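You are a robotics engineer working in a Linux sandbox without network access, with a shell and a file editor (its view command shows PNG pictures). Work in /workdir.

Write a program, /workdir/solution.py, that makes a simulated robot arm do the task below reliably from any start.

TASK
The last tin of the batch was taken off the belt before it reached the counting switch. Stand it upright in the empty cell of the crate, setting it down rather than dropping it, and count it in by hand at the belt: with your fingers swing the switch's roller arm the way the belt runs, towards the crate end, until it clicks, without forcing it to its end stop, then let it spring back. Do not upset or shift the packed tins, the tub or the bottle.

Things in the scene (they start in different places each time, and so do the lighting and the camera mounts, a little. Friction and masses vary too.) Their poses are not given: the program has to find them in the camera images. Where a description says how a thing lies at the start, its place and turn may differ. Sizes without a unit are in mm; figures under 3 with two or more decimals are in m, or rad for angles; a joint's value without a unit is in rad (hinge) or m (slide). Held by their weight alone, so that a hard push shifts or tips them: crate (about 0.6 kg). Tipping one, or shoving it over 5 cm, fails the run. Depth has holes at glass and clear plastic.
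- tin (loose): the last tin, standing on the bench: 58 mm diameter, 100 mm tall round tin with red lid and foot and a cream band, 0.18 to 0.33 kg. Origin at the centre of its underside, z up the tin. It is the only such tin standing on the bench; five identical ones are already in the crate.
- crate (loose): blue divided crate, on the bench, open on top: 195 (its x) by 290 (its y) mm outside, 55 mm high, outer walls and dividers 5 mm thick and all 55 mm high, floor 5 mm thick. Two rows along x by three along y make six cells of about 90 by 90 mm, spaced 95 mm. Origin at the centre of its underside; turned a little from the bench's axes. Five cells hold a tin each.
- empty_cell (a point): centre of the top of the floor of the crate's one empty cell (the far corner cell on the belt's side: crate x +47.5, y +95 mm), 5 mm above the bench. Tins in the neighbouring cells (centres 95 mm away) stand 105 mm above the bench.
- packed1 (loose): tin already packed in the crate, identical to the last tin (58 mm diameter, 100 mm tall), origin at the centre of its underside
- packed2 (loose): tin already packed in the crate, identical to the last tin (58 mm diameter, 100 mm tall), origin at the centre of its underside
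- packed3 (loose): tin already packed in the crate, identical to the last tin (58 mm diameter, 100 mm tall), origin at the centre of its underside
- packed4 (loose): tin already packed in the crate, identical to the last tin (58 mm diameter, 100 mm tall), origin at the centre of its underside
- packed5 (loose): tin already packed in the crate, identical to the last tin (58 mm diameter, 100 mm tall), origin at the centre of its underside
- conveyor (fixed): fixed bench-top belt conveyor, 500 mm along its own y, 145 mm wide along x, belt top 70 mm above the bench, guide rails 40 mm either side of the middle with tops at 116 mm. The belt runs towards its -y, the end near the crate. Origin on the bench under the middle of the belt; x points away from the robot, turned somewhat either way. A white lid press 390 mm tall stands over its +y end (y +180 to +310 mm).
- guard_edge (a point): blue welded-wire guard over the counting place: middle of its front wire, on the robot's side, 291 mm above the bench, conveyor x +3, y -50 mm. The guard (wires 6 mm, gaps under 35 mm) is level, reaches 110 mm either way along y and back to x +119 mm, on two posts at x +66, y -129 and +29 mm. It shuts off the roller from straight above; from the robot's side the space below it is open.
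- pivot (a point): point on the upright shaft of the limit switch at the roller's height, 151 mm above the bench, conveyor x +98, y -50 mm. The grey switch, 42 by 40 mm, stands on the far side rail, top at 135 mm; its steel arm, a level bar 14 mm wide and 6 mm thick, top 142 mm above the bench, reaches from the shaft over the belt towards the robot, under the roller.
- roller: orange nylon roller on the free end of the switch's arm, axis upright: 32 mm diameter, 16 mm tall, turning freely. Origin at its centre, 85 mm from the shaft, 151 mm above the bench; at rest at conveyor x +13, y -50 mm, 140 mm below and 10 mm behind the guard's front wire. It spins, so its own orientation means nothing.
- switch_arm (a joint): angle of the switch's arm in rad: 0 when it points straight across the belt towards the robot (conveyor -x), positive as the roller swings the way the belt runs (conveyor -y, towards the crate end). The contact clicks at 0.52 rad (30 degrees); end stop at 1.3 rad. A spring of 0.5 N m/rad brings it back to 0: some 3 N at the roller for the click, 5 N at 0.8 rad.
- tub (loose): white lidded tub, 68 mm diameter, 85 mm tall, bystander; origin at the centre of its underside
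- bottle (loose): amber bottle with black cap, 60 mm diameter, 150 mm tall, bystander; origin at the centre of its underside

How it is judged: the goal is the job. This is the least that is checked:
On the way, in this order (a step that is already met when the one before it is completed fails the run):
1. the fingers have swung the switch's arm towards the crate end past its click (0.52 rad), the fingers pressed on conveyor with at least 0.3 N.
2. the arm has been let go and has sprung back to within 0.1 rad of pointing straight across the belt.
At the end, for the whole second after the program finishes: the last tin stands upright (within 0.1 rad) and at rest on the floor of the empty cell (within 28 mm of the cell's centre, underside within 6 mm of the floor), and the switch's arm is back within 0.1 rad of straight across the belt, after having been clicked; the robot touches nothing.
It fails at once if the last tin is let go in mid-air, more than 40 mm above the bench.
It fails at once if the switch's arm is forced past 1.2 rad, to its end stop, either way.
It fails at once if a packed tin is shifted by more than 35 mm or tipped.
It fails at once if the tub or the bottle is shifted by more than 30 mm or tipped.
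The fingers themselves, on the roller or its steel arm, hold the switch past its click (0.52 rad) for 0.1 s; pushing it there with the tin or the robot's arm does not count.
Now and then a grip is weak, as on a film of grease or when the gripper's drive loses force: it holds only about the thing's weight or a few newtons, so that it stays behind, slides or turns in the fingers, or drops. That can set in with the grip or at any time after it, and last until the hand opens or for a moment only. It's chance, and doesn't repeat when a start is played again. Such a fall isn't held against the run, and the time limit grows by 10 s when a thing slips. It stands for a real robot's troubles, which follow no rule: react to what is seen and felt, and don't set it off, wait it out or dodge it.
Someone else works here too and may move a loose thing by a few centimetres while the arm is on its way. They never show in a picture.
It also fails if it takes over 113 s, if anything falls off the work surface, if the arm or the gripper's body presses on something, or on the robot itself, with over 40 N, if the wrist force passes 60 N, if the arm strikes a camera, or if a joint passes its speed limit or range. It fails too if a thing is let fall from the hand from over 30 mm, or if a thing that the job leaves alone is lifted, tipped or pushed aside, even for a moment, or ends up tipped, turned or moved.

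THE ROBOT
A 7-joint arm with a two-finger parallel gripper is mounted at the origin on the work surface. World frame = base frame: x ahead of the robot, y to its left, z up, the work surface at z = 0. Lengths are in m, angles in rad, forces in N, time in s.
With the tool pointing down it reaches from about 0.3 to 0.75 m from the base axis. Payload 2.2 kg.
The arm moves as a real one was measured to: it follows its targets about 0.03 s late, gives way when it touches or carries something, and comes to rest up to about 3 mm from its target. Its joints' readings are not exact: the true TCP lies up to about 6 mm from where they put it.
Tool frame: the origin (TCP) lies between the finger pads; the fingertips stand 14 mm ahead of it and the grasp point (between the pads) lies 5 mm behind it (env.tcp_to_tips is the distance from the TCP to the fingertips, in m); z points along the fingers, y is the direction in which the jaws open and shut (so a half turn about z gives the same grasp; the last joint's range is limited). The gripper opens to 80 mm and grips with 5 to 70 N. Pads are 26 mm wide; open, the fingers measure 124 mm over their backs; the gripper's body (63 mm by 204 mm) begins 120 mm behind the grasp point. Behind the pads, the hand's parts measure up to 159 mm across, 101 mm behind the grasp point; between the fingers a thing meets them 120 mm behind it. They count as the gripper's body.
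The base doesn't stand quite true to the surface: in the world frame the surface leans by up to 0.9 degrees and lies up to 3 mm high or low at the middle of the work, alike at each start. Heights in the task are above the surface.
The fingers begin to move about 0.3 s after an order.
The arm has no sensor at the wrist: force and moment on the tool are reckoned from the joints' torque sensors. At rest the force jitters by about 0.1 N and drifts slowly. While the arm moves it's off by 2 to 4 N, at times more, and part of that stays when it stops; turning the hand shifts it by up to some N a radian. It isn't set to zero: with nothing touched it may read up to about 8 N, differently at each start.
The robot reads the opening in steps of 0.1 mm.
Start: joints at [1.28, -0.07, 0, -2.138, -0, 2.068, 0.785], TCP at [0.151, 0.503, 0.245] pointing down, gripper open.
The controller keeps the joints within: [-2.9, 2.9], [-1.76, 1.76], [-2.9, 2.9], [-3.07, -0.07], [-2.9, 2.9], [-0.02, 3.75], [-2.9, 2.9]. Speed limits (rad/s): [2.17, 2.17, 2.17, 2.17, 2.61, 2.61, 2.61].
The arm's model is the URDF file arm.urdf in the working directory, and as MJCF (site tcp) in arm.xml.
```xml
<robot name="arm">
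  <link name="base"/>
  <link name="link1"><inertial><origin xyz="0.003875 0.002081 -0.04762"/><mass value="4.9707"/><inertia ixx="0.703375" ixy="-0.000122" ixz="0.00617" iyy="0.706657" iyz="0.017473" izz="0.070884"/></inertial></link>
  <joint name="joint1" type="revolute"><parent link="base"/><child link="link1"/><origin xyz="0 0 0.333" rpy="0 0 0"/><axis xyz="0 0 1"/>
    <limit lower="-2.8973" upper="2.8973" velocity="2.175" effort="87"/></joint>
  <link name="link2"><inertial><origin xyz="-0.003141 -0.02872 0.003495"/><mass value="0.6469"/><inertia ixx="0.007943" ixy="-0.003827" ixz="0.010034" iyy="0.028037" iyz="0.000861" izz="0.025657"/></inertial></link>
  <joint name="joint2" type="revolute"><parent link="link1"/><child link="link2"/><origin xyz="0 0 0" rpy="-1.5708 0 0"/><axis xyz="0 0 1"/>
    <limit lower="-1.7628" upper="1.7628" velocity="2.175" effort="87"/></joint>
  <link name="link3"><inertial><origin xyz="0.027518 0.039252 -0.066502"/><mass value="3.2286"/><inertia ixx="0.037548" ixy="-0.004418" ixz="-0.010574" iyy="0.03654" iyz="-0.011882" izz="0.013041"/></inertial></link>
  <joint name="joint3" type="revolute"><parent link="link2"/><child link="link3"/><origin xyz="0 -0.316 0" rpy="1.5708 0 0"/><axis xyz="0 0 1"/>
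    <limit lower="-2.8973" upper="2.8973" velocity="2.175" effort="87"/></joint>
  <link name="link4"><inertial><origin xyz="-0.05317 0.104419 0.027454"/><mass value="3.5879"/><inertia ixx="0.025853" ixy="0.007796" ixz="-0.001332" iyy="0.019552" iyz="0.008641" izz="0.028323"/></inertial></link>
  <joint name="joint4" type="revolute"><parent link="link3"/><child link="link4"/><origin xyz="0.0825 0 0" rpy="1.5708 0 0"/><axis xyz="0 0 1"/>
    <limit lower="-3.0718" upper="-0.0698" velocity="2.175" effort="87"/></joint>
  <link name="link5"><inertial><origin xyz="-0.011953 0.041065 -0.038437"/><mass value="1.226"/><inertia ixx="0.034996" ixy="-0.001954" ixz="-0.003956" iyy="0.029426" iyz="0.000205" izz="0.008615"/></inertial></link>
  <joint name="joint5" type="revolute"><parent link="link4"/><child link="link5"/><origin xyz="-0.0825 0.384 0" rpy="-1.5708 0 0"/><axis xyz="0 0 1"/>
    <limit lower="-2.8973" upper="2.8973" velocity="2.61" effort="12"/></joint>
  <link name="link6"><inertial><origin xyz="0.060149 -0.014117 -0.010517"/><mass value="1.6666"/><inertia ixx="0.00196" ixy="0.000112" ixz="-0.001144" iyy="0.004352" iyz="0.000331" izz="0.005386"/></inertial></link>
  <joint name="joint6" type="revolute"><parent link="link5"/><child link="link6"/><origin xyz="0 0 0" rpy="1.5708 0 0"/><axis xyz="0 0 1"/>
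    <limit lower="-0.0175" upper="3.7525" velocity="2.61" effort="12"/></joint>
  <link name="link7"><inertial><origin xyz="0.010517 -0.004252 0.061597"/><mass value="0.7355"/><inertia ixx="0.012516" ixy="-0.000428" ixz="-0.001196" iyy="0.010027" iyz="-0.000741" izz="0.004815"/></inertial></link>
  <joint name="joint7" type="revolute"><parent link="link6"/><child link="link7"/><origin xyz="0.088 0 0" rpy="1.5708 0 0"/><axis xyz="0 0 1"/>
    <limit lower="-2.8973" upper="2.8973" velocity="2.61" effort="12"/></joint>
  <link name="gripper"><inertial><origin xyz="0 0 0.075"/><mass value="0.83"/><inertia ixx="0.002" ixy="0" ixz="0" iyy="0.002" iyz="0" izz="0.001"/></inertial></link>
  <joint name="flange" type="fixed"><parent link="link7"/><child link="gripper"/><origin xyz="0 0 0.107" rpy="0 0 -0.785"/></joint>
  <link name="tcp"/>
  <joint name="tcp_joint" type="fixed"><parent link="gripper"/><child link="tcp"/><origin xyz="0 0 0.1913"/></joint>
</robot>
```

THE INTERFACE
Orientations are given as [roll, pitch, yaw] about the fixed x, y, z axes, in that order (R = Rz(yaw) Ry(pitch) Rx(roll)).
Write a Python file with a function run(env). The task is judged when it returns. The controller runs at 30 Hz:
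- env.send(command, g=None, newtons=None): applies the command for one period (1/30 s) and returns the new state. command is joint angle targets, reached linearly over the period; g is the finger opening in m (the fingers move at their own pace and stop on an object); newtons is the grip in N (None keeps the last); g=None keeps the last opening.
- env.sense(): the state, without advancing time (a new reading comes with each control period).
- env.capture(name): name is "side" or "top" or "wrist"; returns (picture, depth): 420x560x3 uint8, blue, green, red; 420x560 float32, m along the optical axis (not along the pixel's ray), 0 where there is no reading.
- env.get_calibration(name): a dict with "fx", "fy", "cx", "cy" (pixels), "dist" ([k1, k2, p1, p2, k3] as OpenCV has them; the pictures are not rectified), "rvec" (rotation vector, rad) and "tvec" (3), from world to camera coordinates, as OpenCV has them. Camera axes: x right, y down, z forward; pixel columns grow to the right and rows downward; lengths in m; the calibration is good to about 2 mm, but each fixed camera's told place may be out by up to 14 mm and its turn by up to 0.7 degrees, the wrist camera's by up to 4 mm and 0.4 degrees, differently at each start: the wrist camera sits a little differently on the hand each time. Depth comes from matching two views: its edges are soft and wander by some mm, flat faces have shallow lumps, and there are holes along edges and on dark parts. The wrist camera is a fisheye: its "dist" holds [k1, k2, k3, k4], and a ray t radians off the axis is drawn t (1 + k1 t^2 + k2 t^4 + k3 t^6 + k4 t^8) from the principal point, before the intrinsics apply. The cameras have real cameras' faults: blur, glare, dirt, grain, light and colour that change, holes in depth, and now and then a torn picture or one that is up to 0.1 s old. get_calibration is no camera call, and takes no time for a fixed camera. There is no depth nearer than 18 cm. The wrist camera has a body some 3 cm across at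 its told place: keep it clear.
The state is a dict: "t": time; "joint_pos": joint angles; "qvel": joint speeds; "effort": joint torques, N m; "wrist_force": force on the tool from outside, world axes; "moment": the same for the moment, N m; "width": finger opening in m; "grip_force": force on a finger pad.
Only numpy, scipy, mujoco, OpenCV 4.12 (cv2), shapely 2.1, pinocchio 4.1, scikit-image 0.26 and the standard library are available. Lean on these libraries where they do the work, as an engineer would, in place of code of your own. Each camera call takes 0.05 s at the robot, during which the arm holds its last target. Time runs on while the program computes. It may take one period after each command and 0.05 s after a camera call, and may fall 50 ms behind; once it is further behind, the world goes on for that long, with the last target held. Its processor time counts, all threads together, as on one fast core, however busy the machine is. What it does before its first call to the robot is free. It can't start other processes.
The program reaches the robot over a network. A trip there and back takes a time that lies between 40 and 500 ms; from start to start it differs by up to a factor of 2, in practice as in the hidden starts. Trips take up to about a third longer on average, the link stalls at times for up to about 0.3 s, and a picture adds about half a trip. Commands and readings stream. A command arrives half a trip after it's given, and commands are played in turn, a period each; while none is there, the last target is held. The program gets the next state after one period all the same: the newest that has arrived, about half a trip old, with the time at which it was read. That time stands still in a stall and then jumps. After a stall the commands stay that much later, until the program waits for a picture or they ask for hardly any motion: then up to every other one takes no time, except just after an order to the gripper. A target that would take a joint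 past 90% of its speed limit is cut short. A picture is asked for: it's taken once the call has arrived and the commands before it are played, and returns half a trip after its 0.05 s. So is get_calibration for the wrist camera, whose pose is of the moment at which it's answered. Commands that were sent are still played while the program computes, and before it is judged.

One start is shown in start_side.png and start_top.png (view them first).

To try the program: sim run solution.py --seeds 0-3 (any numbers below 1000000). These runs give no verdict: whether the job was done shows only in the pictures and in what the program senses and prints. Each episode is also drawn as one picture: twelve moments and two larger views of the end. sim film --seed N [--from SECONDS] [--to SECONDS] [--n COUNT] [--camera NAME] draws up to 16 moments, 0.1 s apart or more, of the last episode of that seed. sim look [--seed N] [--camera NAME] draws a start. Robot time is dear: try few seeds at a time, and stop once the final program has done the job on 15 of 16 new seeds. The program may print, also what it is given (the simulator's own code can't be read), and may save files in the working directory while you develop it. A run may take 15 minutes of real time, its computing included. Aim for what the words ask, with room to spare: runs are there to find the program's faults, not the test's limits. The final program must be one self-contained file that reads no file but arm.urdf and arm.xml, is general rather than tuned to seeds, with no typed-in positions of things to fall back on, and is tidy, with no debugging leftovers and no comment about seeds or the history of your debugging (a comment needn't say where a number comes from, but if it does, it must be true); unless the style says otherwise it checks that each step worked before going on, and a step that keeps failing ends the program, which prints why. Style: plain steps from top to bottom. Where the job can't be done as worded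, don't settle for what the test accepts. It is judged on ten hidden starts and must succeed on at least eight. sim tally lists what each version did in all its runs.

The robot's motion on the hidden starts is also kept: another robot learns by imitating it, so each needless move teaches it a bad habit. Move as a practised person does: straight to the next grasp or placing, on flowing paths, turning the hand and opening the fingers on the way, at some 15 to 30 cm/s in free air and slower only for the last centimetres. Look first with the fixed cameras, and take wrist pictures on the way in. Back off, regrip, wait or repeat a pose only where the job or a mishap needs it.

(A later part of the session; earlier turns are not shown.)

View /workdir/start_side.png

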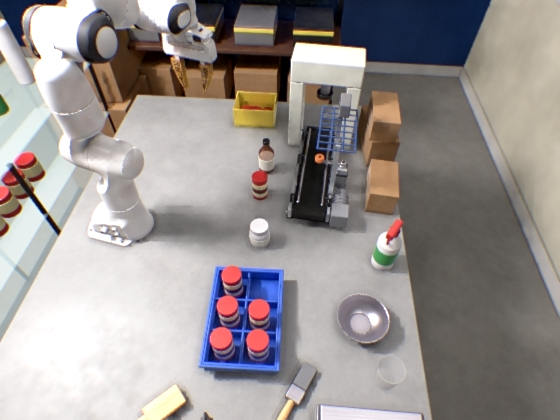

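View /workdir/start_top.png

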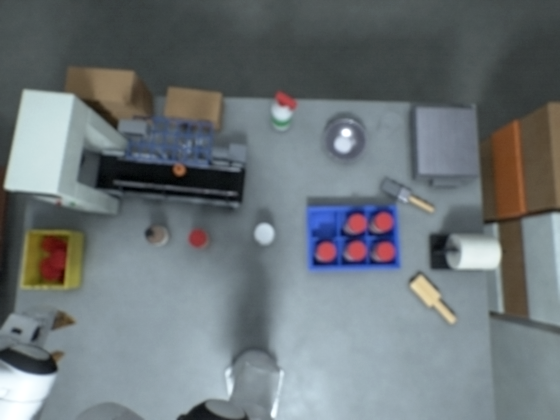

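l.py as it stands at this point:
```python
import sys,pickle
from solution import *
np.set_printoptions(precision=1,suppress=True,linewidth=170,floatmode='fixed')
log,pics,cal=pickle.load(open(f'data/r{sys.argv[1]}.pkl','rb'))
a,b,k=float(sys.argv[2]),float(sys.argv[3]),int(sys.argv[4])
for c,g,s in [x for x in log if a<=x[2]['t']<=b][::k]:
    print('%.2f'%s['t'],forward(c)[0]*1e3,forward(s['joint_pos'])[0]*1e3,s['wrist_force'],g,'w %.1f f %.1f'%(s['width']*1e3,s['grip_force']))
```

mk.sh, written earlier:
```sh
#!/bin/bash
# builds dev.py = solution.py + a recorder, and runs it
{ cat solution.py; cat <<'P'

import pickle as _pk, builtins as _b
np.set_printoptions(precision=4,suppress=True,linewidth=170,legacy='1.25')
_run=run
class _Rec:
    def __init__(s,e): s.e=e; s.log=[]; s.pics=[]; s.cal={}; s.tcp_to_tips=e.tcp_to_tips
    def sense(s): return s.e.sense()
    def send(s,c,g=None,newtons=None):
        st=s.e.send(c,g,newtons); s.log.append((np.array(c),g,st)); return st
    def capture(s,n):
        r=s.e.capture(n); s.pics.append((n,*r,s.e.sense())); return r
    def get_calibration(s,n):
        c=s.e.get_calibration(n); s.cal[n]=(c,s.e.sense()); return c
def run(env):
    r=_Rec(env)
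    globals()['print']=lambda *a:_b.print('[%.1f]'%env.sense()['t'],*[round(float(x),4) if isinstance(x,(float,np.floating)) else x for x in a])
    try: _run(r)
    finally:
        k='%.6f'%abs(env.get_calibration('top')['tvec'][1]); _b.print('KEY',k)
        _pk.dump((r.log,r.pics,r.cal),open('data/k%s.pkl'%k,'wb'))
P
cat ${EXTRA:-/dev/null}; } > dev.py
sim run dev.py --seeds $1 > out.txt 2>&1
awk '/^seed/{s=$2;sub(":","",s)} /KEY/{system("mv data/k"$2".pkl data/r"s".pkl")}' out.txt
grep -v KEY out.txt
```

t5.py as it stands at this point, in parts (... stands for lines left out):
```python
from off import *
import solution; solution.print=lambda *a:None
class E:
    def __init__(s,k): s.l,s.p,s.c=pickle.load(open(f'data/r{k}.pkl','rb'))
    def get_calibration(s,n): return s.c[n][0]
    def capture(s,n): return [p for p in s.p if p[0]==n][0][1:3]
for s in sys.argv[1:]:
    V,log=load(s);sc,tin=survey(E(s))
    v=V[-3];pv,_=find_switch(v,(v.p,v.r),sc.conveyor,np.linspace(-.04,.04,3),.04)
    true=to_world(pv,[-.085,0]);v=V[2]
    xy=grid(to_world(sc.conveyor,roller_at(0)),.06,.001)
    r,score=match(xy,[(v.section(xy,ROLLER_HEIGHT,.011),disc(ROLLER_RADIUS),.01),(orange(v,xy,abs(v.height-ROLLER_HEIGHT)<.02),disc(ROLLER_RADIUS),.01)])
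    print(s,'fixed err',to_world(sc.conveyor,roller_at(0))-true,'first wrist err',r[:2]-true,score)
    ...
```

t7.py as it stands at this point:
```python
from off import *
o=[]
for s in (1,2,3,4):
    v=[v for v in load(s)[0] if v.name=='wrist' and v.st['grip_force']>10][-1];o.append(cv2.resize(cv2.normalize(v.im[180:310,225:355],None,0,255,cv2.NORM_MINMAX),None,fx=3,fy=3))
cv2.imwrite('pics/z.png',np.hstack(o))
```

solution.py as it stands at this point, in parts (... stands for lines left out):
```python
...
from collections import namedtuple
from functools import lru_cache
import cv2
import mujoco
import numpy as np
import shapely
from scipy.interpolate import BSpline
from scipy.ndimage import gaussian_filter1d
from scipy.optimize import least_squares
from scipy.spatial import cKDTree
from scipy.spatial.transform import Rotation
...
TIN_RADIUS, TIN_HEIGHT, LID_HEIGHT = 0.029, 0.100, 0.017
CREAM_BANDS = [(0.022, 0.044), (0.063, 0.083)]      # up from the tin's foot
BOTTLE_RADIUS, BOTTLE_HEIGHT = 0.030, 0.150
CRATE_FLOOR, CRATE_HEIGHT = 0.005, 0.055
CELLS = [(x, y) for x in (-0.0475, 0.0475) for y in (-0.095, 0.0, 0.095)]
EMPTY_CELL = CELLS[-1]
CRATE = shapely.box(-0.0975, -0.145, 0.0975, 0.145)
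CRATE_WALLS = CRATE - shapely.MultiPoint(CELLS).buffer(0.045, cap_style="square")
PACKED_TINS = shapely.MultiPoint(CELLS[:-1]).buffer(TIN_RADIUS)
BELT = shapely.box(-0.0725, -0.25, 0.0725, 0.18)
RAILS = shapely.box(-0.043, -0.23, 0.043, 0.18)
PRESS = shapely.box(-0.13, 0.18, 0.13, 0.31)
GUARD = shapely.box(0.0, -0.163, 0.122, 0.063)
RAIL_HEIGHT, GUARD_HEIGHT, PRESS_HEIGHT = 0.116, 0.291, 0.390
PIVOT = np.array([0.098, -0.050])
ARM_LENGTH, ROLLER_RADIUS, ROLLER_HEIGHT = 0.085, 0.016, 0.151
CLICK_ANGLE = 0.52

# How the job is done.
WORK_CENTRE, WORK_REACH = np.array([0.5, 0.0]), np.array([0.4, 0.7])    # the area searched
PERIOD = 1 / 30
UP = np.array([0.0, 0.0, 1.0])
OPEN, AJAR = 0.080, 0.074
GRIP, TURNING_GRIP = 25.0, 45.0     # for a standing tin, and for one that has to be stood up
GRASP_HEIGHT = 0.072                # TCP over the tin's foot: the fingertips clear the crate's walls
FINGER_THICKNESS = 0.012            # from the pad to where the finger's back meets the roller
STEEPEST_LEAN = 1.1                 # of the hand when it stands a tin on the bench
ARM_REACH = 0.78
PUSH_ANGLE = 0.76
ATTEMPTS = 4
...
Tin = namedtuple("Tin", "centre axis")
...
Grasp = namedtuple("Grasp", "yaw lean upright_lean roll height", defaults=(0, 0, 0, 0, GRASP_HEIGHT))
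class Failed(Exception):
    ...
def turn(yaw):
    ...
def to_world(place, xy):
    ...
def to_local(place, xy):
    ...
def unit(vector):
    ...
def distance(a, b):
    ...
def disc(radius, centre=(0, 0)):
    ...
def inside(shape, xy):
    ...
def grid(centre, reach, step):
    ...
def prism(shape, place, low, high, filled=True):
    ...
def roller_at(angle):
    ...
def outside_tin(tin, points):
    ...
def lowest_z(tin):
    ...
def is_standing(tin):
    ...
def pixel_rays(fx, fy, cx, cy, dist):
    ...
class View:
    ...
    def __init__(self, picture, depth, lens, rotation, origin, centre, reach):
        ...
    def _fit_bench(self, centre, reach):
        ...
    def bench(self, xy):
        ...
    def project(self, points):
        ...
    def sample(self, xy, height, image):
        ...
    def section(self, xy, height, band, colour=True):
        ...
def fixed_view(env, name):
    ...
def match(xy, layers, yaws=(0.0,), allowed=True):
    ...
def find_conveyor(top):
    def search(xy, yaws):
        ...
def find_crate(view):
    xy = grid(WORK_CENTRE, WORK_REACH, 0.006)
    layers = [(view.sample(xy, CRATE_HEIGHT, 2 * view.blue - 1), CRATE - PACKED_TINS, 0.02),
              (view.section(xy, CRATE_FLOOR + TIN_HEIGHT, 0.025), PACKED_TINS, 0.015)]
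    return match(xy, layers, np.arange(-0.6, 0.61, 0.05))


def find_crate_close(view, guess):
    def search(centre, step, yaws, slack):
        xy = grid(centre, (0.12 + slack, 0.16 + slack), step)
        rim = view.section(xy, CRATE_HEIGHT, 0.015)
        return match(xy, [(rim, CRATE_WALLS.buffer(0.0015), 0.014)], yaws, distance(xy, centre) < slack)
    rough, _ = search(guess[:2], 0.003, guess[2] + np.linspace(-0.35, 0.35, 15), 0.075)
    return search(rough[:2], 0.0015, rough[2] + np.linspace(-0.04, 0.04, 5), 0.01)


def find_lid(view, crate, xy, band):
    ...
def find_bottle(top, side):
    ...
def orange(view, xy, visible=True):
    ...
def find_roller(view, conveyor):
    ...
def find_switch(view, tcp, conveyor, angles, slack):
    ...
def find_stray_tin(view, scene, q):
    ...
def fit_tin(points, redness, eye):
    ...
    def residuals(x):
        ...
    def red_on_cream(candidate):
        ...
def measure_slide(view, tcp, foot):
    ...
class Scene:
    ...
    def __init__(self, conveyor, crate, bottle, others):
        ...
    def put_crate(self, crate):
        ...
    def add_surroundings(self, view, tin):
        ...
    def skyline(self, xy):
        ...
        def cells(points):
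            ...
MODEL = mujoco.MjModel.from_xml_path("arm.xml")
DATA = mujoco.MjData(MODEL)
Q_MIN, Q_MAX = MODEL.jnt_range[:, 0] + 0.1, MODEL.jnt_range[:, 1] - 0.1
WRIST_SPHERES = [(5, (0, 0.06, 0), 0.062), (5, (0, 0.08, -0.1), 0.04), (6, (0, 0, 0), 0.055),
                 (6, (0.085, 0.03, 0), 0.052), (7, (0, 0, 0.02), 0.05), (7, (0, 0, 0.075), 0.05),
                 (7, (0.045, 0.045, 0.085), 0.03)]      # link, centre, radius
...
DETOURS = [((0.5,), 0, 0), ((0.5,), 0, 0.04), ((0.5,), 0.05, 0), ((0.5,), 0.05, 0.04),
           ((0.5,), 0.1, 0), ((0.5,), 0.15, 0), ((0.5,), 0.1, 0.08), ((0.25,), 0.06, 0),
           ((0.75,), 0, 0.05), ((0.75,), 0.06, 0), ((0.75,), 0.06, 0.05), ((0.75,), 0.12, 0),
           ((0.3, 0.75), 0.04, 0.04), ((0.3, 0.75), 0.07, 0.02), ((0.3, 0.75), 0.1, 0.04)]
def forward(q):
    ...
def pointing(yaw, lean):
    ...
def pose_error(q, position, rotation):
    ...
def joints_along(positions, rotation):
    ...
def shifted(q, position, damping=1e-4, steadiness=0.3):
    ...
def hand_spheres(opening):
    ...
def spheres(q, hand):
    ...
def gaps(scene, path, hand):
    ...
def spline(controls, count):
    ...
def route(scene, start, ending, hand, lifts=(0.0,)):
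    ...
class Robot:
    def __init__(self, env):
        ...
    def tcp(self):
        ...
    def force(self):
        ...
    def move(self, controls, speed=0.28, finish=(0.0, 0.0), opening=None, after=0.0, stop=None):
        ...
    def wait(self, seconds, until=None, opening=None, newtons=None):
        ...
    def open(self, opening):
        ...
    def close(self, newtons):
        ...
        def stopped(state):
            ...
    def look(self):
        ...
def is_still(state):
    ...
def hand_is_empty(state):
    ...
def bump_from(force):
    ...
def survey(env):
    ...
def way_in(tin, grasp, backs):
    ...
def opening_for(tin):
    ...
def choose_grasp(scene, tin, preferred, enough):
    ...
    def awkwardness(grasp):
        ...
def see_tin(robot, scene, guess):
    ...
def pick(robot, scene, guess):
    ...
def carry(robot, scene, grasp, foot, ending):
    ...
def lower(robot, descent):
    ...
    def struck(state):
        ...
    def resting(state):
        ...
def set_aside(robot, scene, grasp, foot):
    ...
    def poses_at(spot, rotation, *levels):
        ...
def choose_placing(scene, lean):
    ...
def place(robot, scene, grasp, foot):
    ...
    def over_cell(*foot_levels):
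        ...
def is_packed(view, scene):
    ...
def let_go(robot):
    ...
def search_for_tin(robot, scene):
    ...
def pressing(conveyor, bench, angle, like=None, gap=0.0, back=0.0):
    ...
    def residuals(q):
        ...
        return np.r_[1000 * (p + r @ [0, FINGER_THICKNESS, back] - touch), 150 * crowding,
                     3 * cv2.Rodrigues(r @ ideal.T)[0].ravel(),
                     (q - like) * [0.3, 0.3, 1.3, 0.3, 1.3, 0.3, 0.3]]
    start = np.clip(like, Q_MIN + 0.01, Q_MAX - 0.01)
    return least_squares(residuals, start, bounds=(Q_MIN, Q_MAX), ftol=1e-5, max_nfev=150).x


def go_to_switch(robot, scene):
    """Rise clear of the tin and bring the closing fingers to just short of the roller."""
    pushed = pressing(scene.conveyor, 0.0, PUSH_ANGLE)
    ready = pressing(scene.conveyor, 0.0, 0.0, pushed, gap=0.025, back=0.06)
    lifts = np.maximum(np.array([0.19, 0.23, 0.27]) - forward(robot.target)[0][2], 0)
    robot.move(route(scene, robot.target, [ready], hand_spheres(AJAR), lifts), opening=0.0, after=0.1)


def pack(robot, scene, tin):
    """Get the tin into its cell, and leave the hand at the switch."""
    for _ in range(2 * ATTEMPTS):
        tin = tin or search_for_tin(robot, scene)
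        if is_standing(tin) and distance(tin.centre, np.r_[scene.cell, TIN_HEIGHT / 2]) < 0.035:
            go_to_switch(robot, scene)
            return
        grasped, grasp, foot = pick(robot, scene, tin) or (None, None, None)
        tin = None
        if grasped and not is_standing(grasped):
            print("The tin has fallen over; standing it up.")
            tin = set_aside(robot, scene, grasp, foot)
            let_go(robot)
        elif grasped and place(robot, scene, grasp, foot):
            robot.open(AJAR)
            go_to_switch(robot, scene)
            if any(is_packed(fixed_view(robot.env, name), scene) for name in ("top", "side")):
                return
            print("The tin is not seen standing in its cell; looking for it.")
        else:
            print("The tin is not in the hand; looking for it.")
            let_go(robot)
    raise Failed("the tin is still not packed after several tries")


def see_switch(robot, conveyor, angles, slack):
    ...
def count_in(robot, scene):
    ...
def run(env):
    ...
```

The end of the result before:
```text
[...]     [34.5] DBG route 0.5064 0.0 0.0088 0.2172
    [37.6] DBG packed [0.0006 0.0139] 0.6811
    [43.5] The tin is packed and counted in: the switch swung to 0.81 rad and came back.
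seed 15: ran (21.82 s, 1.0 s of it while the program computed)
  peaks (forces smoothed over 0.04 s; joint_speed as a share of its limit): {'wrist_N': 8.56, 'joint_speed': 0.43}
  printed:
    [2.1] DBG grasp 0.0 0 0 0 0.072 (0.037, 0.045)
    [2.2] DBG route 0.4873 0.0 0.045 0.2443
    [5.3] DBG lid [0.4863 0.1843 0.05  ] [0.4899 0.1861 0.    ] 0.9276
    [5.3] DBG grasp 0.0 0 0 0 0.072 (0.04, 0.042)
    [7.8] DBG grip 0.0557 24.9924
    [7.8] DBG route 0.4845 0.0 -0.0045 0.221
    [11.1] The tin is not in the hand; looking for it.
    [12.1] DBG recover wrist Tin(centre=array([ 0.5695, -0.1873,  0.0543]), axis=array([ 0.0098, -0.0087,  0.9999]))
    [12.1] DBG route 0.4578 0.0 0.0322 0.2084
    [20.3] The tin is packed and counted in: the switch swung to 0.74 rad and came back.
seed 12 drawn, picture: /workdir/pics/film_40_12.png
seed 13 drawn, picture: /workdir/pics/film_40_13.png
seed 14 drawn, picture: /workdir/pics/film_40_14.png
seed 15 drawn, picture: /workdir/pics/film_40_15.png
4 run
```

```bash
cd /workdir; cp solution.py solution_dbg.py; sed -i '/DBG/d' solution.py; python3 - <<'E'
s=open('solution.py').read()
a='''< 0.035:
            go_to_switch'''
assert a in s
s=s.replace(a,'''< 0.035:
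            print("The tin is found standing in its cell.")
            go_to_switch''')
open('solution.py','w').write(s)
E
cat > t10.py <<'E'
exec(open('t5.py').read().split('for s in sys')[0])
rng=np.random.default_rng(0)
for s in (0,4,6,7,10,11,16):
    V,_=load(s);sc,_=survey(E(s));ref=find_crate_close(V[3],sc.crate)[0];e=[]
    for a in np.arange(6)*1.05:
        c,_=find_crate_close(V[3],ref+[.055*np.cos(a),.055*np.sin(a),rng.uniform(-.25,.25)]);e.append(distance(to_world(c,EMPTY_CELL),to_world(ref,EMPTY_CELL)))
    print(s,max(e))
E
python3 t10.py; awk 'length>110' solution.py; sed -n '/the steps$/,$p' solution.py
```

```text
0 0.09467825240751616
4 0.00025305576026828254
6 0.09504954525957138
7 0.09510763883418286
10 0.09494418276961607
11 0.09487834619996184
16 0.0948196341070214
# ---------------------------------------------------------------- the steps

def survey(env):
    """Find the things with the fixed cameras: the top one's layout, placed between the two."""
    for _ in range(ATTEMPTS):
        top, side = fixed_view(env, "top"), fixed_view(env, "side")
        conveyor, conveyor_score = find_conveyor(top)
        sightings = []
        for view in (top, side):
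            crate = find_crate(view)
            lid = find_lid(view, crate[0], grid(WORK_CENTRE, WORK_REACH, 0.004), 0.018)
            sightings.append([crate, lid, find_roller(view, conveyor)])
        places = np.array([[place for place, _ in row] for row in sightings])
        seen = np.array([[score for _, score in row] for row in sightings]) > [0.3, 0.5, 0.25]
        if conveyor_score > 0.3 and seen.any(axis=0).all():
            break
    else:
        raise Failed("the fixed cameras do not show the conveyor, the crate and the tin")

    offsets = (places[1] - places[0]) * [1, 1, 0]
    agreed = seen.all(axis=0) & (distance(offsets, 0) < 0.06)
    shift = np.median(offsets[agreed], axis=0) / 2 if agreed.any() else np.zeros(3)
    crate, lid, roller = np.where(seen[0, :, None], places[0] + shift, places[1] - shift)
    conveyor[:2] += roller[:2] - to_world(conveyor, roller_at(0))

    raised = (top.height > 0.025) & (top.height < 0.26) & (top.points[..., 0] > 0.25)
    points = np.c_[top.points[raised, :2], top.height[raised]] + shift
    modelled = inside(CRATE.buffer(0.02), to_local(crate, points[:, :2]))
    modelled |= distance(points[:, :2], lid[:2]) < 0.05
    scene = Scene(conveyor, crate, find_bottle(top, side)[0] + shift, points[~modelled])
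    return scene, Tin(np.r_[lid[:2], TIN_HEIGHT / 2], UP)


def way_in(tin, grasp, backs):
    """Joint poses at the given distances back from the grasp, along the fingers."""
    position = tin.centre + (grasp.height - TIN_HEIGHT / 2) * tin.axis
    rotation = Rotation.from_rotvec(grasp.roll * tin.axis).as_matrix() @ pointing(grasp.yaw, grasp.lean)
    return joints_along([position - back * rotation[:, 2] for back in backs], rotation)


def opening_for(tin):
    return OPEN if is_standing(tin) else AJAR


def choose_grasp(scene, tin, preferred, enough):
    """The grasp across the tin, nearest the preferred one, that leaves enough room around the hand."""
    if is_standing(tin):
        grasps = [Grasp(preferred.yaw + twist, lean, lean)
                  for twist in np.linspace(-2, 2, 21) for lean in (0, 0.2, -0.2, 0.4, -0.4)]
    else:
        heading, tilt = np.arctan2(tin.axis[1], tin.axis[0]), np.arccos(tin.axis[2])
        grasps = [Grasp(yaw, side * (lean - tilt), side * lean, roll, height)
                  for yaw, side in ((heading, 1), (heading - np.copysign(np.pi, heading), -1))
                  for lean in np.arange(0, 2.1, 0.2) if abs(lean - tilt) < 1.0
                  for roll in (0, 0.2, -0.2, 0.4, -0.4) for height in (0.055, 0.075, 0.035)]

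    def awkwardness(grasp):
        twist = abs(grasp.yaw - preferred.yaw)
        return (0.004 * (twist + twist ** 2) + 0.04 * abs(grasp.lean - preferred.lean)
                + 0.025 * grasp.upright_lean ** 2 + 0.005 * abs(grasp.roll)
                + 0.4 * abs(grasp.height - TIN_HEIGHT / 2) + 0.06 * (abs(grasp.upright_lean) > STEEPEST_LEAN))
    hand = hand_spheres(opening_for(tin))
    wanted = np.full(len(hand) + len(WRIST_SPHERES), enough + 0.02)
    wanted[np.flatnonzero(hand[:, 2] > -0.12)] = enough     # the fingers may pass closer than the rest
    best_cost, best = np.inf, None
    for grasp in sorted(grasps, key=awkwardness):
        if awkwardness(grasp) > best_cost:
            break
        poses = way_in(tin, grasp, (0.12, 0.08, 0.04, 0))
        if poses:
            room = gaps(scene, poses[1:], hand)
            cost = awkwardness(grasp) + 1.5 * max((wanted - room).max(), 0)
            if room.min() > 0 and cost < best_cost:
                best_cost, best = cost, grasp
    if best is None:
        raise Failed("the hand cannot get at the tin where it is")
    return best


def see_tin(robot, scene, guess):
    """The tin, measured with the wrist camera."""
    for _ in range(2):
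        view = robot.look()
        lid, score = find_lid(view, scene.crate, grid(guess.centre[:2], 0.13, 0.001), 0.008)
        if score > 0.55:
            tin = Tin(np.r_[lid[:2], view.bench(lid) + TIN_HEIGHT / 2], UP)
        else:
            tin = find_stray_tin(view, scene, robot.target)
        if tin:
            scene.add_surroundings(view, tin)
            return tin
    return None


def pick(robot, scene, guess):
    """Grasp the tin. Returns the tin, the grasp and its foot in the tool frame; None on a miss."""
    tin = guess
    for _ in range(2):
        guess, planned = tin, Grasp()
        if is_standing(guess):
            planned = choose_grasp(scene, guess, planned, 0.022)
            ending = way_in(guess, planned, (0.12, 0.08))
        else:
            ending = joints_along([guess.centre + [-0.06, 0, 0.16]], pointing(0, 0))
        if ending is None:
            raise Failed("the tin is out of reach")
        robot.move(route(scene, robot.target, ending, hand_spheres(OPEN)), opening=OPEN)
        tin = see_tin(robot, scene, guess)
        if tin is None:
            return None
        if distance(tin.centre, guess.centre) < 0.08:
            break

    grasp = choose_grasp(scene, tin, planned, 0.008)
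    if grasp == planned and distance(tin.centre, guess.centre) < 0.03:
        controls = way_in(tin, grasp, (0.07, 0.04, 0))
    else:
        ending = way_in(tin, grasp, (0.08, 0.04, 0))
        controls = route(scene, robot.target, ending, hand_spheres(opening_for(tin)), (0, 0.05))
    if not robot.move(controls, 0.17, (0.02, 0.08), opening_for(tin), stop=bump_from(robot.force())):
        return None

    width = robot.close(GRIP if is_standing(tin) else TURNING_GRIP)
    if abs(width - 2 * TIN_RADIUS) > 0.006:
        return None
    p, r = robot.tcp()
    return tin, grasp, (tin.centre - TIN_HEIGHT / 2 * tin.axis - p) @ r * [1, 0, 1]


def carry(robot, scene, grasp, foot, ending):
    """Lift the tin and take it to the ending's poses; False if it is lost on the way."""
    axis = pointing(0, grasp.upright_lean)[2]
    tin = [[*(foot + height * axis), TIN_RADIUS] for height in (0.02, 0.05, 0.08)]
    hand = np.vstack([hand_spheres(2 * TIN_RADIUS), tin])
    return robot.move(route(scene, robot.target, ending, hand, (0.1, 0.14, 0.18, 0.22)), stop=hand_is_empty)


def lower(robot, descent):
    """Follow the descent until something takes the tin's weight; False if the tin is lost.

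    A weak grip passes on too little force to feel, so the hand goes at most 8 mm further.
    """
    hanging = robot.force()[2]

    def struck(state):
        return hand_is_empty(state) or state["wrist_force"][2] - hanging > 12

    def resting(state):
        return hand_is_empty(state) or (is_still(state) and state["wrist_force"][2] - hanging > 3.5)

    for _ in range(3):
        robot.move(descent, 0.16, (0.014, 0.035), stop=struck)
        if robot.wait(1.0, resting):
            break
        descent = [shifted(robot.target, forward(robot.target)[0] - 0.004 * UP)]
    return not hand_is_empty(robot.env.sense())


def set_aside(robot, scene, grasp, foot):
    """Stand a fallen tin on free bench, or lay it there if this grasp cannot stand it up.

    Returns the tin as it is put down, or None if it is lost on the way.
    """
    can_stand = abs(grasp.upright_lean) < STEEPEST_LEAN
    lean = grasp.upright_lean - (0 if can_stand else np.copysign(np.pi / 2, grasp.upright_lean))
    axis = pointing(0, grasp.upright_lean)[2]
    centre = foot + TIN_HEIGHT / 2 * axis
    here = robot.tcp()[0][:2]

    def poses_at(spot, rotation, *levels):
        return joints_along([np.r_[spot, z] - rotation @ centre for z in levels], rotation)

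    spots = grid(WORK_CENTRE, (0.15, 0.35), 0.05).reshape(-1, 2)
    free = scene.obstacles.query(np.c_[spots, np.full(len(spots), 0.05)])[0]
    spot_costs = distance(spots, here) + 8 * np.maximum(0.11 - free, 0)
    options = []
    for index in np.argsort(spot_costs)[:16]:
        spot = spots[index]
        level = scene.bench(spot) + (TIN_HEIGHT / 2 if can_stand else TIN_RADIUS)
        for yaw in np.arctan2(spot[1], spot[0]) + np.array([-2.3, -1.9, -1.5, -0.9, 0, 0.9, 1.5, 1.9, 2.3]):
            rotation = pointing(yaw, lean)
            poses = poses_at(spot, rotation, level + 0.12, level + 0.03, level - 0.003)
            if poses and not can_stand:     # there must be room for the grasp that will stand it up
                side = np.sign(grasp.upright_lean)
                regrasp = Grasp(yaw, side * (1 - np.pi / 2), side, 0, TIN_HEIGHT / 2)
                way = way_in(Tin(np.r_[spot, level], rotation @ axis), regrasp, (0.12, 0.06, 0))
                poses = way and poses + way
            room = gaps(scene, poses, hand_spheres(OPEN)[2:]).min() if poses else 0
            if room > 0.012 and free[index] > 0.07:
                cost = spot_costs[index] + 0.1 * np.abs(poses[0] - robot.target).max() - 5 * room
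                options.append((cost, spot, rotation, level, poses))
    if not options:
        raise Failed("there is no free spot to stand the tin up")
    _, spot, rotation, level, poses = min(options, key=lambda option: option[0])
    if not carry(robot, scene, grasp, foot, poses[:2]):
        return None
    robot.wait(1.5, is_still)
    return Tin(np.r_[spot, level], rotation @ axis) if lower(robot, [poses[2]]) else None


def choose_placing(scene, lean):
    """The hand's rotation at the cell: jaws on a diagonal and, by choice, the crate in view."""
    heights = CRATE_FLOOR + GRASP_HEIGHT + np.array([0.14, 0.1, 0.05, 0])
    options = []
    for twist, cost in ((-np.pi / 4, 0), (-3 * np.pi / 4, 0.004), (np.pi / 4, 0.006)):
        rotation = pointing(scene.crate[2] + twist, lean)
        poses = joints_along([np.r_[scene.cell, z] for z in heights], rotation)
        if poses:
            room = gaps(scene, poses, hand_spheres(AJAR)[2:]).min()     # the tips go close to the walls
            options.append((cost + max(0.012 - room, 0), room, rotation))
    if not options or max(room for _, room, _ in options) < 0:
        raise Failed("the hand cannot get at the empty cell")
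    return min(options, key=lambda option: option[0])[2]


def place(robot, scene, grasp, foot):
    """Carry the tin to the empty cell and set it on the floor; False if it is lost on the way."""
    rotation, above = choose_placing(scene, grasp.upright_lean), 0.135

    def over_cell(*foot_levels):
        poses = joints_along([np.r_[scene.cell, z] - rotation @ foot for z in foot_levels], rotation)
        if poses is None:
            raise Failed("the empty cell is out of reach")
        return poses

    if not carry(robot, scene, grasp, foot, over_cell(above)):
        return False
    for _ in range(ATTEMPTS):
        view = robot.look()
        if hand_is_empty(robot.env.sense()):
            return False
        crate, score = find_crate_close(view, scene.crate)
        if score < 0.15:
            continue
        scene.put_crate(crate)
        slide = measure_slide(view, robot.tcp(), foot)
        level = view.bench(scene.cell) + CRATE_FLOOR + slide - 0.002
        if not lower(robot, over_cell(*np.linspace(above - 0.012, level, 4))):
            return False
        p, r = robot.tcp()
        if (p + r @ foot)[2] - level < 0.015:
            return True
        print("The tin came to rest too high; lifting it to look again.")
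        robot.move(over_cell(0.09, above))
    raise Failed("the tin could not be set down in the cell")


def is_packed(view, scene):
    """Whether a level lid shows in the last cell, at the height of a tin standing on its floor."""
    xy = grid(scene.cell, 0.09, 0.002)
    lids = view.section(xy, CRATE_FLOOR + TIN_HEIGHT, 0.014, view.redness > 0.1)
    _, score = match(xy, [(lids, disc(TIN_RADIUS), 0.01)], allowed=distance(xy, scene.cell) < 0.045)
    return score > 0.5


def let_go(robot):
    """Open the hand and, if it is down beside the tin, raise it clear."""
    p, _ = forward(robot.target)
    if p[2] < 0.14:
        robot.open(OPEN)
        robot.move([shifted(robot.target, np.r_[p[:2], z]) for z in np.linspace(p[2], 0.17, 4)[1:]])
    else:
        robot.wait(PERIOD, opening=OPEN)


def search_for_tin(robot, scene):
    """Find where the tin has got to, moving the arm out of the cameras' way if need be."""
    p, _ = forward(robot.target)
    for attempt in range(3):
        for name in ("wrist", "side", "top"):
            view = robot.look() if name == "wrist" else fixed_view(robot.env, name)
            tin = find_stray_tin(view, scene, robot.target)
            if tin:
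                return tin
        if attempt == 0:
            aside = joints_along([np.r_[0.3 * unit(p[:2]), 0.3]], pointing(np.arctan2(p[1], p[0]), 0))
            robot.move(route(scene, robot.target, aside, hand_spheres(OPEN)))
    raise Failed("the tin is nowhere to be seen")


def pressing(conveyor, bench, angle, like=None, gap=0.0, back=0.0):
    """Joint angles with the closed fingers' back against the roller, leaning in under the guard.

    The wrist is nearly straight there, so the hand's exact turn gives way to an easy posture,
    or to one like the given one. gap and back stand the hand off sideways and along the fingers.
    """
    roller = np.r_[to_world(conveyor, roller_at(angle)), bench + ROLLER_HEIGHT]
    hand = hand_spheres(0.0)
    if like is None:
        like = np.array([np.arctan2(roller[1], roller[0]), 0.2, 0, -2.55, 0, 3.55, np.pi / 4])
        ideal = pointing(conveyor[2] + 0.1, 0.8)
    else:
        ideal = forward(like)[1]

    def residuals(q):
        p, r = forward(q)
        touch = roller - (ROLLER_RADIUS + gap) * unit((r[:, 1] + 0.2 * r[:, 2]) * [1, 1, 0])
        centres = hand[:, :3] @ r.T + p
        x, z = to_local(conveyor, centres[:, :2])[:, 0], centres[:, 2] - bench - GUARD_HEIGHT
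        crowding = np.maximum(0.028 + hand[:, 3] - np.hypot(np.minimum(x, 0), z), 0)
        return np.r_[1000 * (p + r @ [0, FINGER_THICKNESS, back] - touch), 150 * crowding,
                     3 * cv2.Rodrigues(r @ ideal.T)[0].ravel(),
                     (q - like) * [0.3, 0.3, 1.3, 0.3, 1.3, 0.3, 0.3]]
    start = np.clip(like, Q_MIN + 0.01, Q_MAX - 0.01)
    return least_squares(residuals, start, bounds=(Q_MIN, Q_MAX), ftol=1e-5, max_nfev=150).x


def go_to_switch(robot, scene):
    """Rise clear of the tin and bring the closing fingers to just short of the roller."""
    pushed = pressing(scene.conveyor, 0.0, PUSH_ANGLE)
    ready = pressing(scene.conveyor, 0.0, 0.0, pushed, gap=0.025, back=0.06)
    lifts = np.maximum(np.array([0.19, 0.23, 0.27]) - forward(robot.target)[0][2], 0)
    robot.move(route(scene, robot.target, [ready], hand_spheres(AJAR), lifts), opening=0.0, after=0.1)


def pack(robot, scene, tin):
    """Get the tin into its cell, and leave the hand at the switch."""
    for _ in range(2 * ATTEMPTS):
        tin = tin or search_for_tin(robot, scene)
        if is_standing(tin) and distance(tin.centre, np.r_[scene.cell, TIN_HEIGHT / 2]) < 0.035:
            print("The tin is found standing in its cell.")
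            go_to_switch(robot, scene)
            return
        grasped, grasp, foot = pick(robot, scene, tin) or (None, None, None)
        tin = None
        if grasped and not is_standing(grasped):
            print("The tin has fallen over; standing it up.")
            tin = set_aside(robot, scene, grasp, foot)
            let_go(robot)
        elif grasped and place(robot, scene, grasp, foot):
            robot.open(AJAR)
            go_to_switch(robot, scene)
            if any(is_packed(fixed_view(robot.env, name), scene) for name in ("top", "side")):
                return
            print("The tin is not seen standing in its cell; looking for it.")
        else:
            print("The tin is not in the hand; looking for it.")
            let_go(robot)
    raise Failed("the tin is still not packed after several tries")


def see_switch(robot, conveyor, angles, slack):
    """The pivot's position, the arm's angle and the bench's z there; the angle is NaN if unseen."""
    for _ in range(3):
        view = robot.look()
        pivot, score = find_switch(view, robot.tcp(), conveyor, angles, slack)
        if score > 0.2:
            return pivot[:2], pivot[2] - conveyor[2], view.bench(to_world(conveyor, roller_at(0)))
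    return None, np.nan, None


def count_in(robot, scene):
    """Swing the roller past the click, then ease it back and let go. Returns the angle reached."""
    ready, conveyor = robot.target, scene.conveyor.copy()
    pivot, askew, bench = see_switch(robot, conveyor, np.linspace(-0.04, 0.04, 3), 0.04)
    if pivot is None:
        raise Failed("the wrist camera does not show the switch's arm")
    conveyor[2] += askew
    conveyor[:2] += pivot - to_world(conveyor, PIVOT)
    pushed = pressing(conveyor, bench, PUSH_ANGLE)
    beside = pressing(conveyor, bench, 0.0, pushed, gap=0.022)
    swing = np.arange(-0.15, 1.25, 0.04)

    for aim in PUSH_ANGLE + np.array([0, 0.06, 0.12]):
        arc = [pressing(conveyor, bench, angle, pushed) for angle in np.linspace(0, aim, 4)]
        robot.move([beside, *arc], 0.15, (0.07, 0.08), stop=bump_from(robot.force()))
        _, reached, _ = see_switch(robot, conveyor, swing, 0.006)
        passed = distance(np.array(arc), robot.target).argmin()
        robot.move([*arc[:passed][::-1], beside, ready], 0.15)
        _, rest, _ = see_switch(robot, conveyor, swing, 0.006)
        if not abs(rest) < 0.1:
            raise Failed("the switch's arm is not seen back at rest")
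        if reached > CLICK_ANGLE + 0.08:
            return reached
    raise Failed("the switch's arm was not seen past its click")


def run(env):
    try:
        robot = Robot(env)
        scene, tin = survey(env)
        pack(robot, scene, tin)
        reached = count_in(robot, scene)
        print(f"The tin is packed and counted in: the switch swung to {reached:.2f} rad and came back.")
    except Failed as reason:
        print(f"Stopped: {reason}.")
```

```bash
cd /workdir; python3 - <<'E'
s=open('solution.py').read()
def rep(a,b):
    global s
    assert a in s,a
    s=s.replace(a,b)
rep('''def find_crate_close(view, guess):
''','''def find_crate_close(view, guess):
    """The crate in a wrist view: its walls place it, and its blue outline tells the cells apart."""
    blue_or_bench = 1.0 * view.blue - (~view.blue & (view.height < 0.012))

''')
rep('''        rim = view.section(xy, CRATE_HEIGHT, 0.015)
        return match(xy, [(rim, CRATE_WALLS.buffer(0.0015), 0.014)], yaws, distance(xy, centre) < slack)
''','''        layers = [(view.section(xy, CRATE_HEIGHT, 0.015), CRATE_WALLS.buffer(0.0015), 0.014),
                  (view.sample(xy, CRATE_HEIGHT, blue_or_bench), CRATE, 0.02)]
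        return match(xy, layers, yaws, distance(xy, centre) < slack)
''')
rep('ROLLER_HEIGHT = 0.085','ROLLER_HEIGHT = 0.085')
open('solution.py','w').write(s)
E
sed -i 's/print(s,max(e))/print(s,max(e),ref,_, (to_world(ref,EMPTY_CELL)-to_world(old.find_crate_close(V[3],sc.crate)[0],EMPTY_CELL))*1e3)/; s/^rng=/import solution_dbg as old\nrng=/' t10.py; python3 t10.py
```

```text
0 5.747388597740449e-05 [ 0.5169 -0.3138  0.0831] 0.28296298 [1.0534 1.5224]
4 0.00010922672734637765 [ 0.4654 -0.2945  0.1756] 0.34851247 [ 1.6365 -0.7544]
6 0.0008011863936584881 [ 0.648  -0.1978 -0.074 ] 0.37466466 [ 0.3743 -1.4943]
7 9.391549916955377e-05 [ 0.5384 -0.2188  0.1162] 0.34855714 [ 1.6617 -1.1185]
10 9.76667677431317e-05 [ 0.4236 -0.2081  0.1272] 0.35968125 [ 1.3968 -0.8927]
11 6.946558189113598e-05 [ 0.5633 -0.231  -0.1527] 0.36039722 [ 0.6432 -0.9782]
16 0.00011204896973394303 [ 0.5123 -0.2305 -0.1533] 0.32183757 [ 0.7104 -0.8712]
```

```bash
cd /workdir; cat > sheet.py <<'E'
import re,sys,cv2,numpy as np
f=re.findall(r'picture: (\S+)',open(sys.argv[1]).read());o=[]
for p in f:
    im=cv2.imread(p)[675:,600:];im=cv2.resize(im[70:400,20:540],None,fx=1.15,fy=1.15);cv2.putText(im,p.split('_')[-1][:-4],(5,25),0,.8,(0,255,255),2);o.append(im)
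while len(o)%3:o.append(o[0]*0)
cv2.imwrite('pics/z.png',np.vstack([np.hstack(o[i:i+3]) for i in range(0,len(o),3)]))
E
sim run solution.py --seeds 100-107 > a.txt; grep -v drawn a.txt; python3 sheet.py a.txt
```

View /workdir/pics/z.png

```text
seed 100: ran (22.59 s, 0.93 s of it while the program computed)
  peaks (forces smoothed over 0.04 s; joint_speed as a share of its limit): {'wrist_N': 10.26, 'joint_speed': 0.38}
  printed:
    The tin is packed and counted in: the switch swung to 0.81 rad and came back.
seed 101: ran (26.47 s, 1.03 s of it while the program computed)
  peaks (forces smoothed over 0.04 s; joint_speed as a share of its limit): {'wrist_N': 6.87, 'joint_speed': 0.52}
  printed:
    The tin is packed and counted in: the switch swung to 0.82 rad and came back.
seed 102: ran (24.35 s, 1.07 s of it while the program computed)
  peaks (forces smoothed over 0.04 s; joint_speed as a share of its limit): {'wrist_N': 9.46, 'joint_speed': 0.47}; upsets: ['tin was moved 26 mm at 3.3 s']
  printed:
    The tin is packed and counted in: the switch swung to 0.83 rad and came back.
seed 103: ran (23.93 s, 1.09 s of it while the program computed)
  peaks (forces smoothed over 0.04 s; joint_speed as a share of its limit): {'wrist_N': 8.06, 'joint_speed': 0.46}; upsets: ['tin was moved 18 mm at 3.7 s']
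  printed:
    The tin is packed and counted in: the switch swung to 0.84 rad and came back.
seed 104: ran (23.57 s, 1.05 s of it while the program computed)
  peaks (forces smoothed over 0.04 s; joint_speed as a share of its limit): {'wrist_N': 6.9, 'joint_speed': 0.51}
  printed:
    The tin is packed and counted in: the switch swung to 0.76 rad and came back.
seed 105: ran (27.15 s, 1.07 s of it while the program computed)
  peaks (forces smoothed over 0.04 s; joint_speed as a share of its limit): {'wrist_N': 8.75, 'joint_speed': 0.56}; upsets: ['tin was moved 29 mm at 4.5 s']
  printed:
    The tin came to rest too high; lifting it to look again.
    The tin is packed and counted in: the switch swung to 0.86 rad and came back.
seed 106: ran (21.37 s, 0.98 s of it while the program computed)
  peaks (forces smoothed over 0.04 s; joint_speed as a share of its limit): {'wrist_N': 6.53, 'joint_speed': 0.45}
  printed:
    The tin is packed and counted in: the switch swung to 0.81 rad and came back.
seed 107: ran (24.96 s, 1.04 s of it while the program computed)
  peaks (forces smoothed over 0.04 s; joint_speed as a share of its limit): {'wrist_N': 6.35, 'joint_speed': 0.54}
  printed:
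    The tin is packed and counted in: the switch swung to 0.83 rad and came back.
8 run
```

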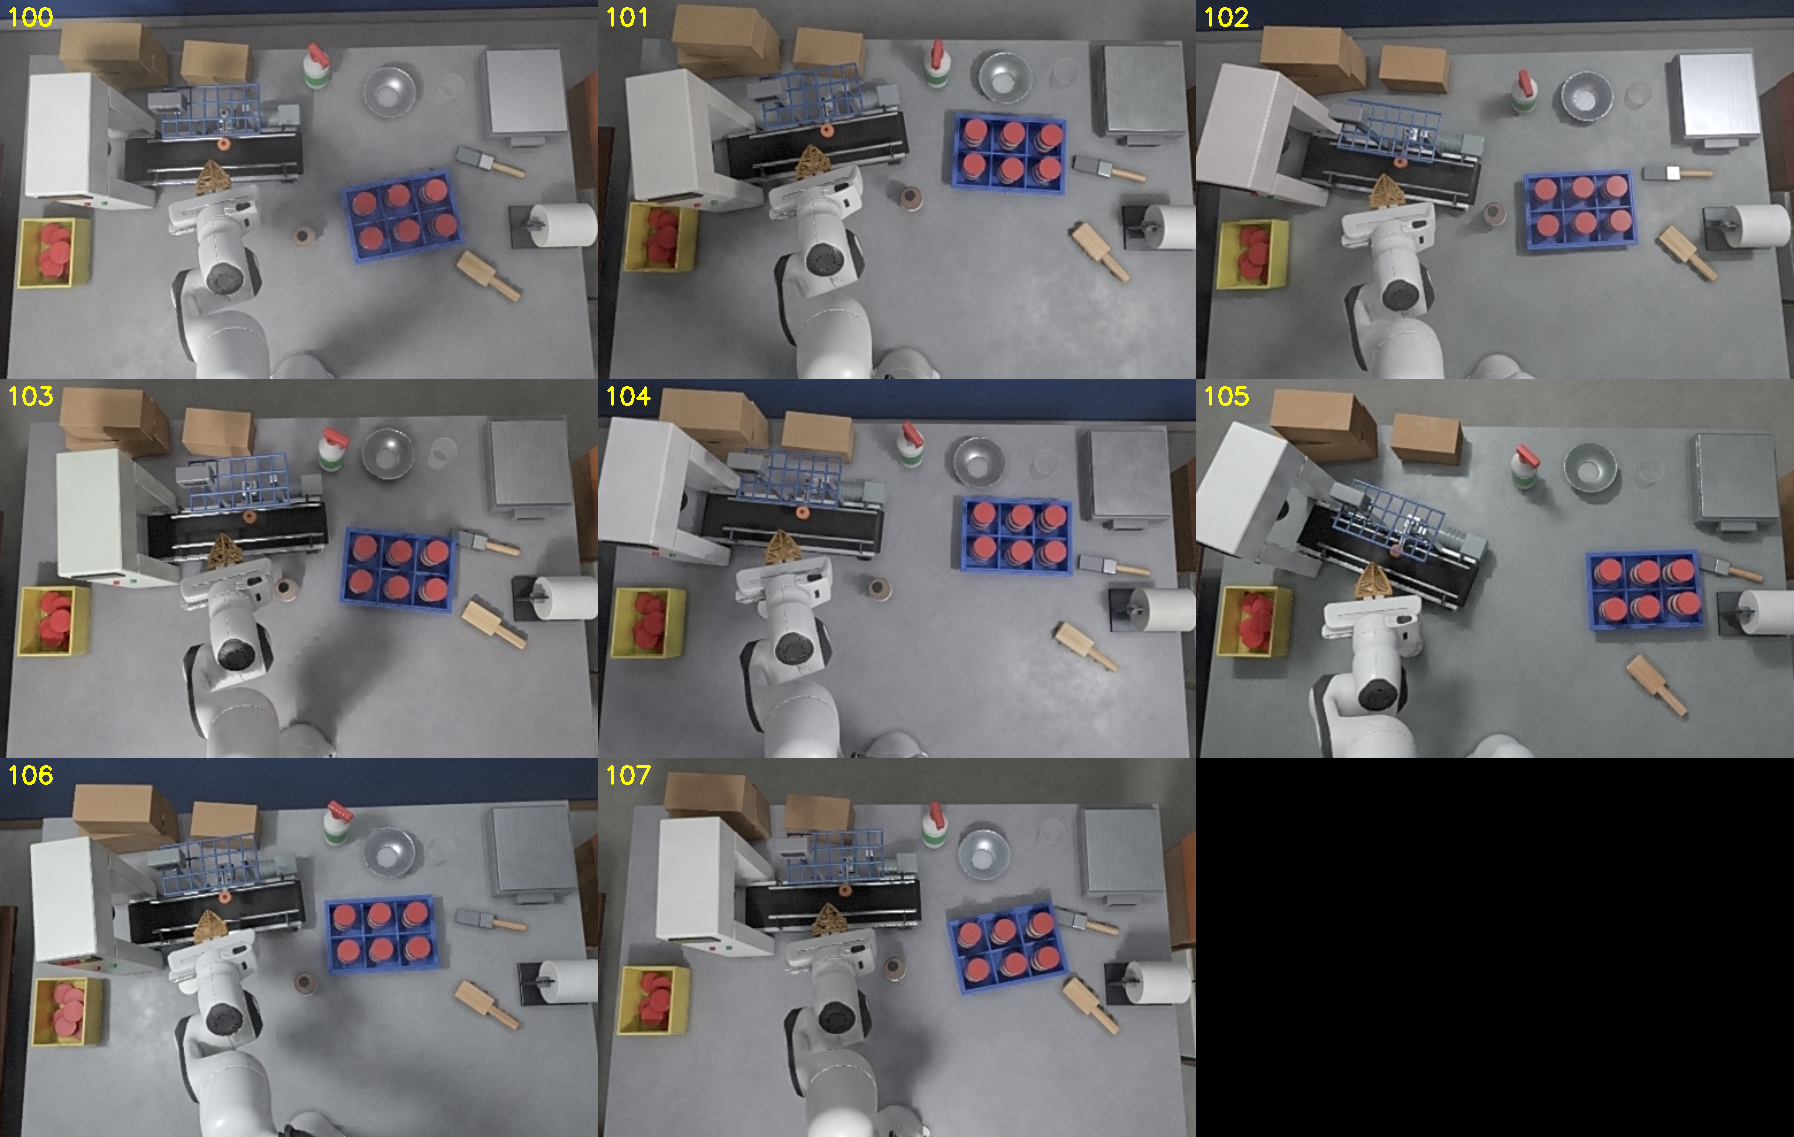

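```bash
cd /workdir; sim film --seed 105 --from 11 --to 17 --n 12 --camera wrist; ./mk.sh 105; python3 l.py 105 11.5 15 2
```

```text
picture: /workdir/pics/part_2_105.png
seed 105: ran (27.16 s, 1.18 s of it while the program computed)
  peaks (forces smoothed over 0.04 s; joint_speed as a share of its limit): {'wrist_N': 8.65, 'joint_speed': 0.56}; upsets: ['tin was moved 29 mm at 4.5 s']
  printed:
    [11.6] The tin came to rest too high; lifting it to look again.
    [25.7] The tin is packed and counted in: the switch swung to 0.85 rad and came back.
seed 105 drawn, picture: /workdir/pics/film_49_105.png
1 run
11.53 [ 505.2 -286.4   70.5] [ 505.3 -286.5   84.1] [ 2.3 -7.6  0.4] None w 55.7 f 25.0
11.61 [ 505.2 -286.4   70.5] [ 505.9 -286.8   85.8] [ 4.3 -7.1  2.7] None w 55.7 f 25.0
11.68 [ 505.2 -286.5   70.6] [ 504.7 -286.1   83.5] [ 3.6 -7.2  0.5] None w 55.7 f 25.0
11.72 [ 505.3 -286.5   71.8] [ 503.8 -285.6   80.2] [ 3.8 -6.2 -0.6] None w 55.7 f 25.0
11.72 [ 505.6 -286.7   75.4] [ 503.8 -285.6   80.2] [ 3.8 -6.2 -0.6] None w 55.7 f 25.0
11.89 [ 506.1 -286.9   82.4] [ 504.6 -286.0   72.7] [ 1.9 -5.8 -0.5] None w 55.7 f 25.0
11.96 [ 506.7 -287.3   93.0] [ 504.7 -286.0   72.6] [ 2.8 -4.1  2.1] None w 55.7 f 25.0
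12.03 [ 507.3 -287.6  107.2] [ 504.7 -286.0   72.6] [ 2.9 -4.3  2.6] None w 55.7 f 25.0
12.10 [ 507.6 -287.8  124.3] [ 504.7 -286.0   72.5] [ 2.7 -4.0  3.5] None w 55.7 f 25.0
12.15 [ 507.6 -287.8  142.6] [ 504.7 -286.0   72.5] [ 2.5 -4.2  3.6] None w 55.7 f 25.0
12.22 [ 507.2 -287.6  160.6] [ 504.7 -285.9   72.5] [ 2.6 -4.1  3.4] None w 55.7 f 25.0
12.25 [ 506.6 -287.2  176.4] [ 504.7 -286.0   72.5] [ 2.6 -3.9  3.4] None w 55.7 f 25.0
12.31 [ 506.0 -286.9  188.9] [ 504.9 -286.0   72.7] [ 3.2 -4.8 -1.9] None w 55.7 f 25.0
12.43 [ 505.6 -286.7  197.8] [ 506.6 -287.0   78.3] [ 3.5 -6.7 -4.4] None w 55.7 f 25.0
12.47 [ 505.3 -286.5  203.2] [ 507.4 -287.5   84.7] [ 2.9 -7.5 -5.5] None w 55.7 f 25.0
12.47 [ 505.2 -286.5  205.5] [ 507.4 -287.5   84.7] [ 2.9 -7.5 -5.5] None w 55.7 f 25.0
12.47 [ 505.2 -286.4  205.9] [ 507.4 -287.5   84.7] [ 2.9 -7.5 -5.5] None w 55.7 f 25.0
12.68 [ 505.2 -286.4  205.9] [ 508.9 -288.2  143.8] [ 4.1 -8.1 -2.1] None w 55.7 f 25.0
12.74 [ 505.2 -286.4  205.9] [ 508.0 -287.7  160.5] [ 4.9 -6.2 -0.2] None w 55.7 f 25.0
13.70 [ 505.2 -286.4  205.8] [ 504.9 -285.9  204.0] [ 3.8 -7.0 -1.9] None w 55.7 f 25.0
13.77 [ 505.2 -286.4  204.7] [ 504.9 -285.9  204.0] [ 3.5 -6.5 -1.9] None w 55.7 f 25.0
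13.82 [ 505.2 -286.5  201.1] [ 504.9 -285.9  204.0] [ 3.4 -6.5 -2.0] None w 55.7 f 25.0
13.89 [ 505.3 -286.5  194.1] [ 504.9 -285.8  204.0] [ 3.3 -6.5 -1.7] None w 55.7 f 25.0
13.94 [ 505.4 -286.6  184.5] [ 504.9 -285.9  204.0] [ 3.6 -6.4 -1.8] None w 55.7 f 25.0
14.03 [ 505.4 -286.6  173.9] [ 504.9 -285.8  204.0] [ 3.4 -6.5 -1.8] None w 55.7 f 25.0
14.10 [ 505.4 -286.6  163.3] [ 504.9 -285.8  204.0] [ 3.4 -6.6 -1.8] None w 55.7 f 25.0
14.16 [ 505.4 -286.6  152.6] [ 504.8 -285.8  203.9] [ 3.8 -6.7 -1.6] None w 55.7 f 25.0
14.22 [ 505.4 -286.6  141.9] [ 504.3 -285.6  202.7] [ 2.5 -5.6  0.8] None w 55.7 f 25.0
14.29 [ 505.4 -286.6  131.3] [ 503.9 -285.3  198.5] [ 2.4 -6.1  0.6] None w 55.7 f 25.0
14.36 [ 505.5 -286.7  120.6] [ 503.9 -285.3  190.1] [ 2.8 -6.7  0.8] None w 55.7 f 25.0
14.43 [ 505.5 -286.7  110.0] [ 503.9 -285.3  178.0] [ 3.7 -7.8 -1.7] None w 55.7 f 25.0
14.50 [ 505.5 -286.7   99.6] [ 504.0 -285.4  163.3] [ 3.3 -7.0 -1.9] None w 55.7 f 25.0
14.57 [ 505.5 -286.7   90.9] [ 504.2 -285.6  151.8] [ 3.4 -7.4 -2.1] None w 55.7 f 25.0
14.63 [ 505.4 -286.6   85.1] [ 504.3 -285.6  142.0] [ 2.0 -6.6 -0.1] None w 55.7 f 25.0
14.68 [ 505.3 -286.6   81.8] [ 504.2 -285.6  135.0] [ 1.6 -6.6 -0.8] None w 55.7 f 25.0
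14.75 [ 505.2 -286.5   79.3] [ 504.0 -285.4  125.0] [ 1.7 -6.7  0.8] None w 55.7 f 25.0
14.77 [ 505.2 -286.5   77.0] [ 503.9 -285.4  122.4] [ 2.2 -6.6 -0.4] None w 55.7 f 25.0
14.82 [ 505.1 -286.5   74.7] [ 503.9 -285.4  114.2] [ 2.8 -6.8 -1.8] None w 55.7 f 25.0
14.96 [ 505.0 -286.4   72.6] [ 504.1 -285.6   91.1] [ 3.5 -6.6 -1.5] None w 55.7 f 25.0
```

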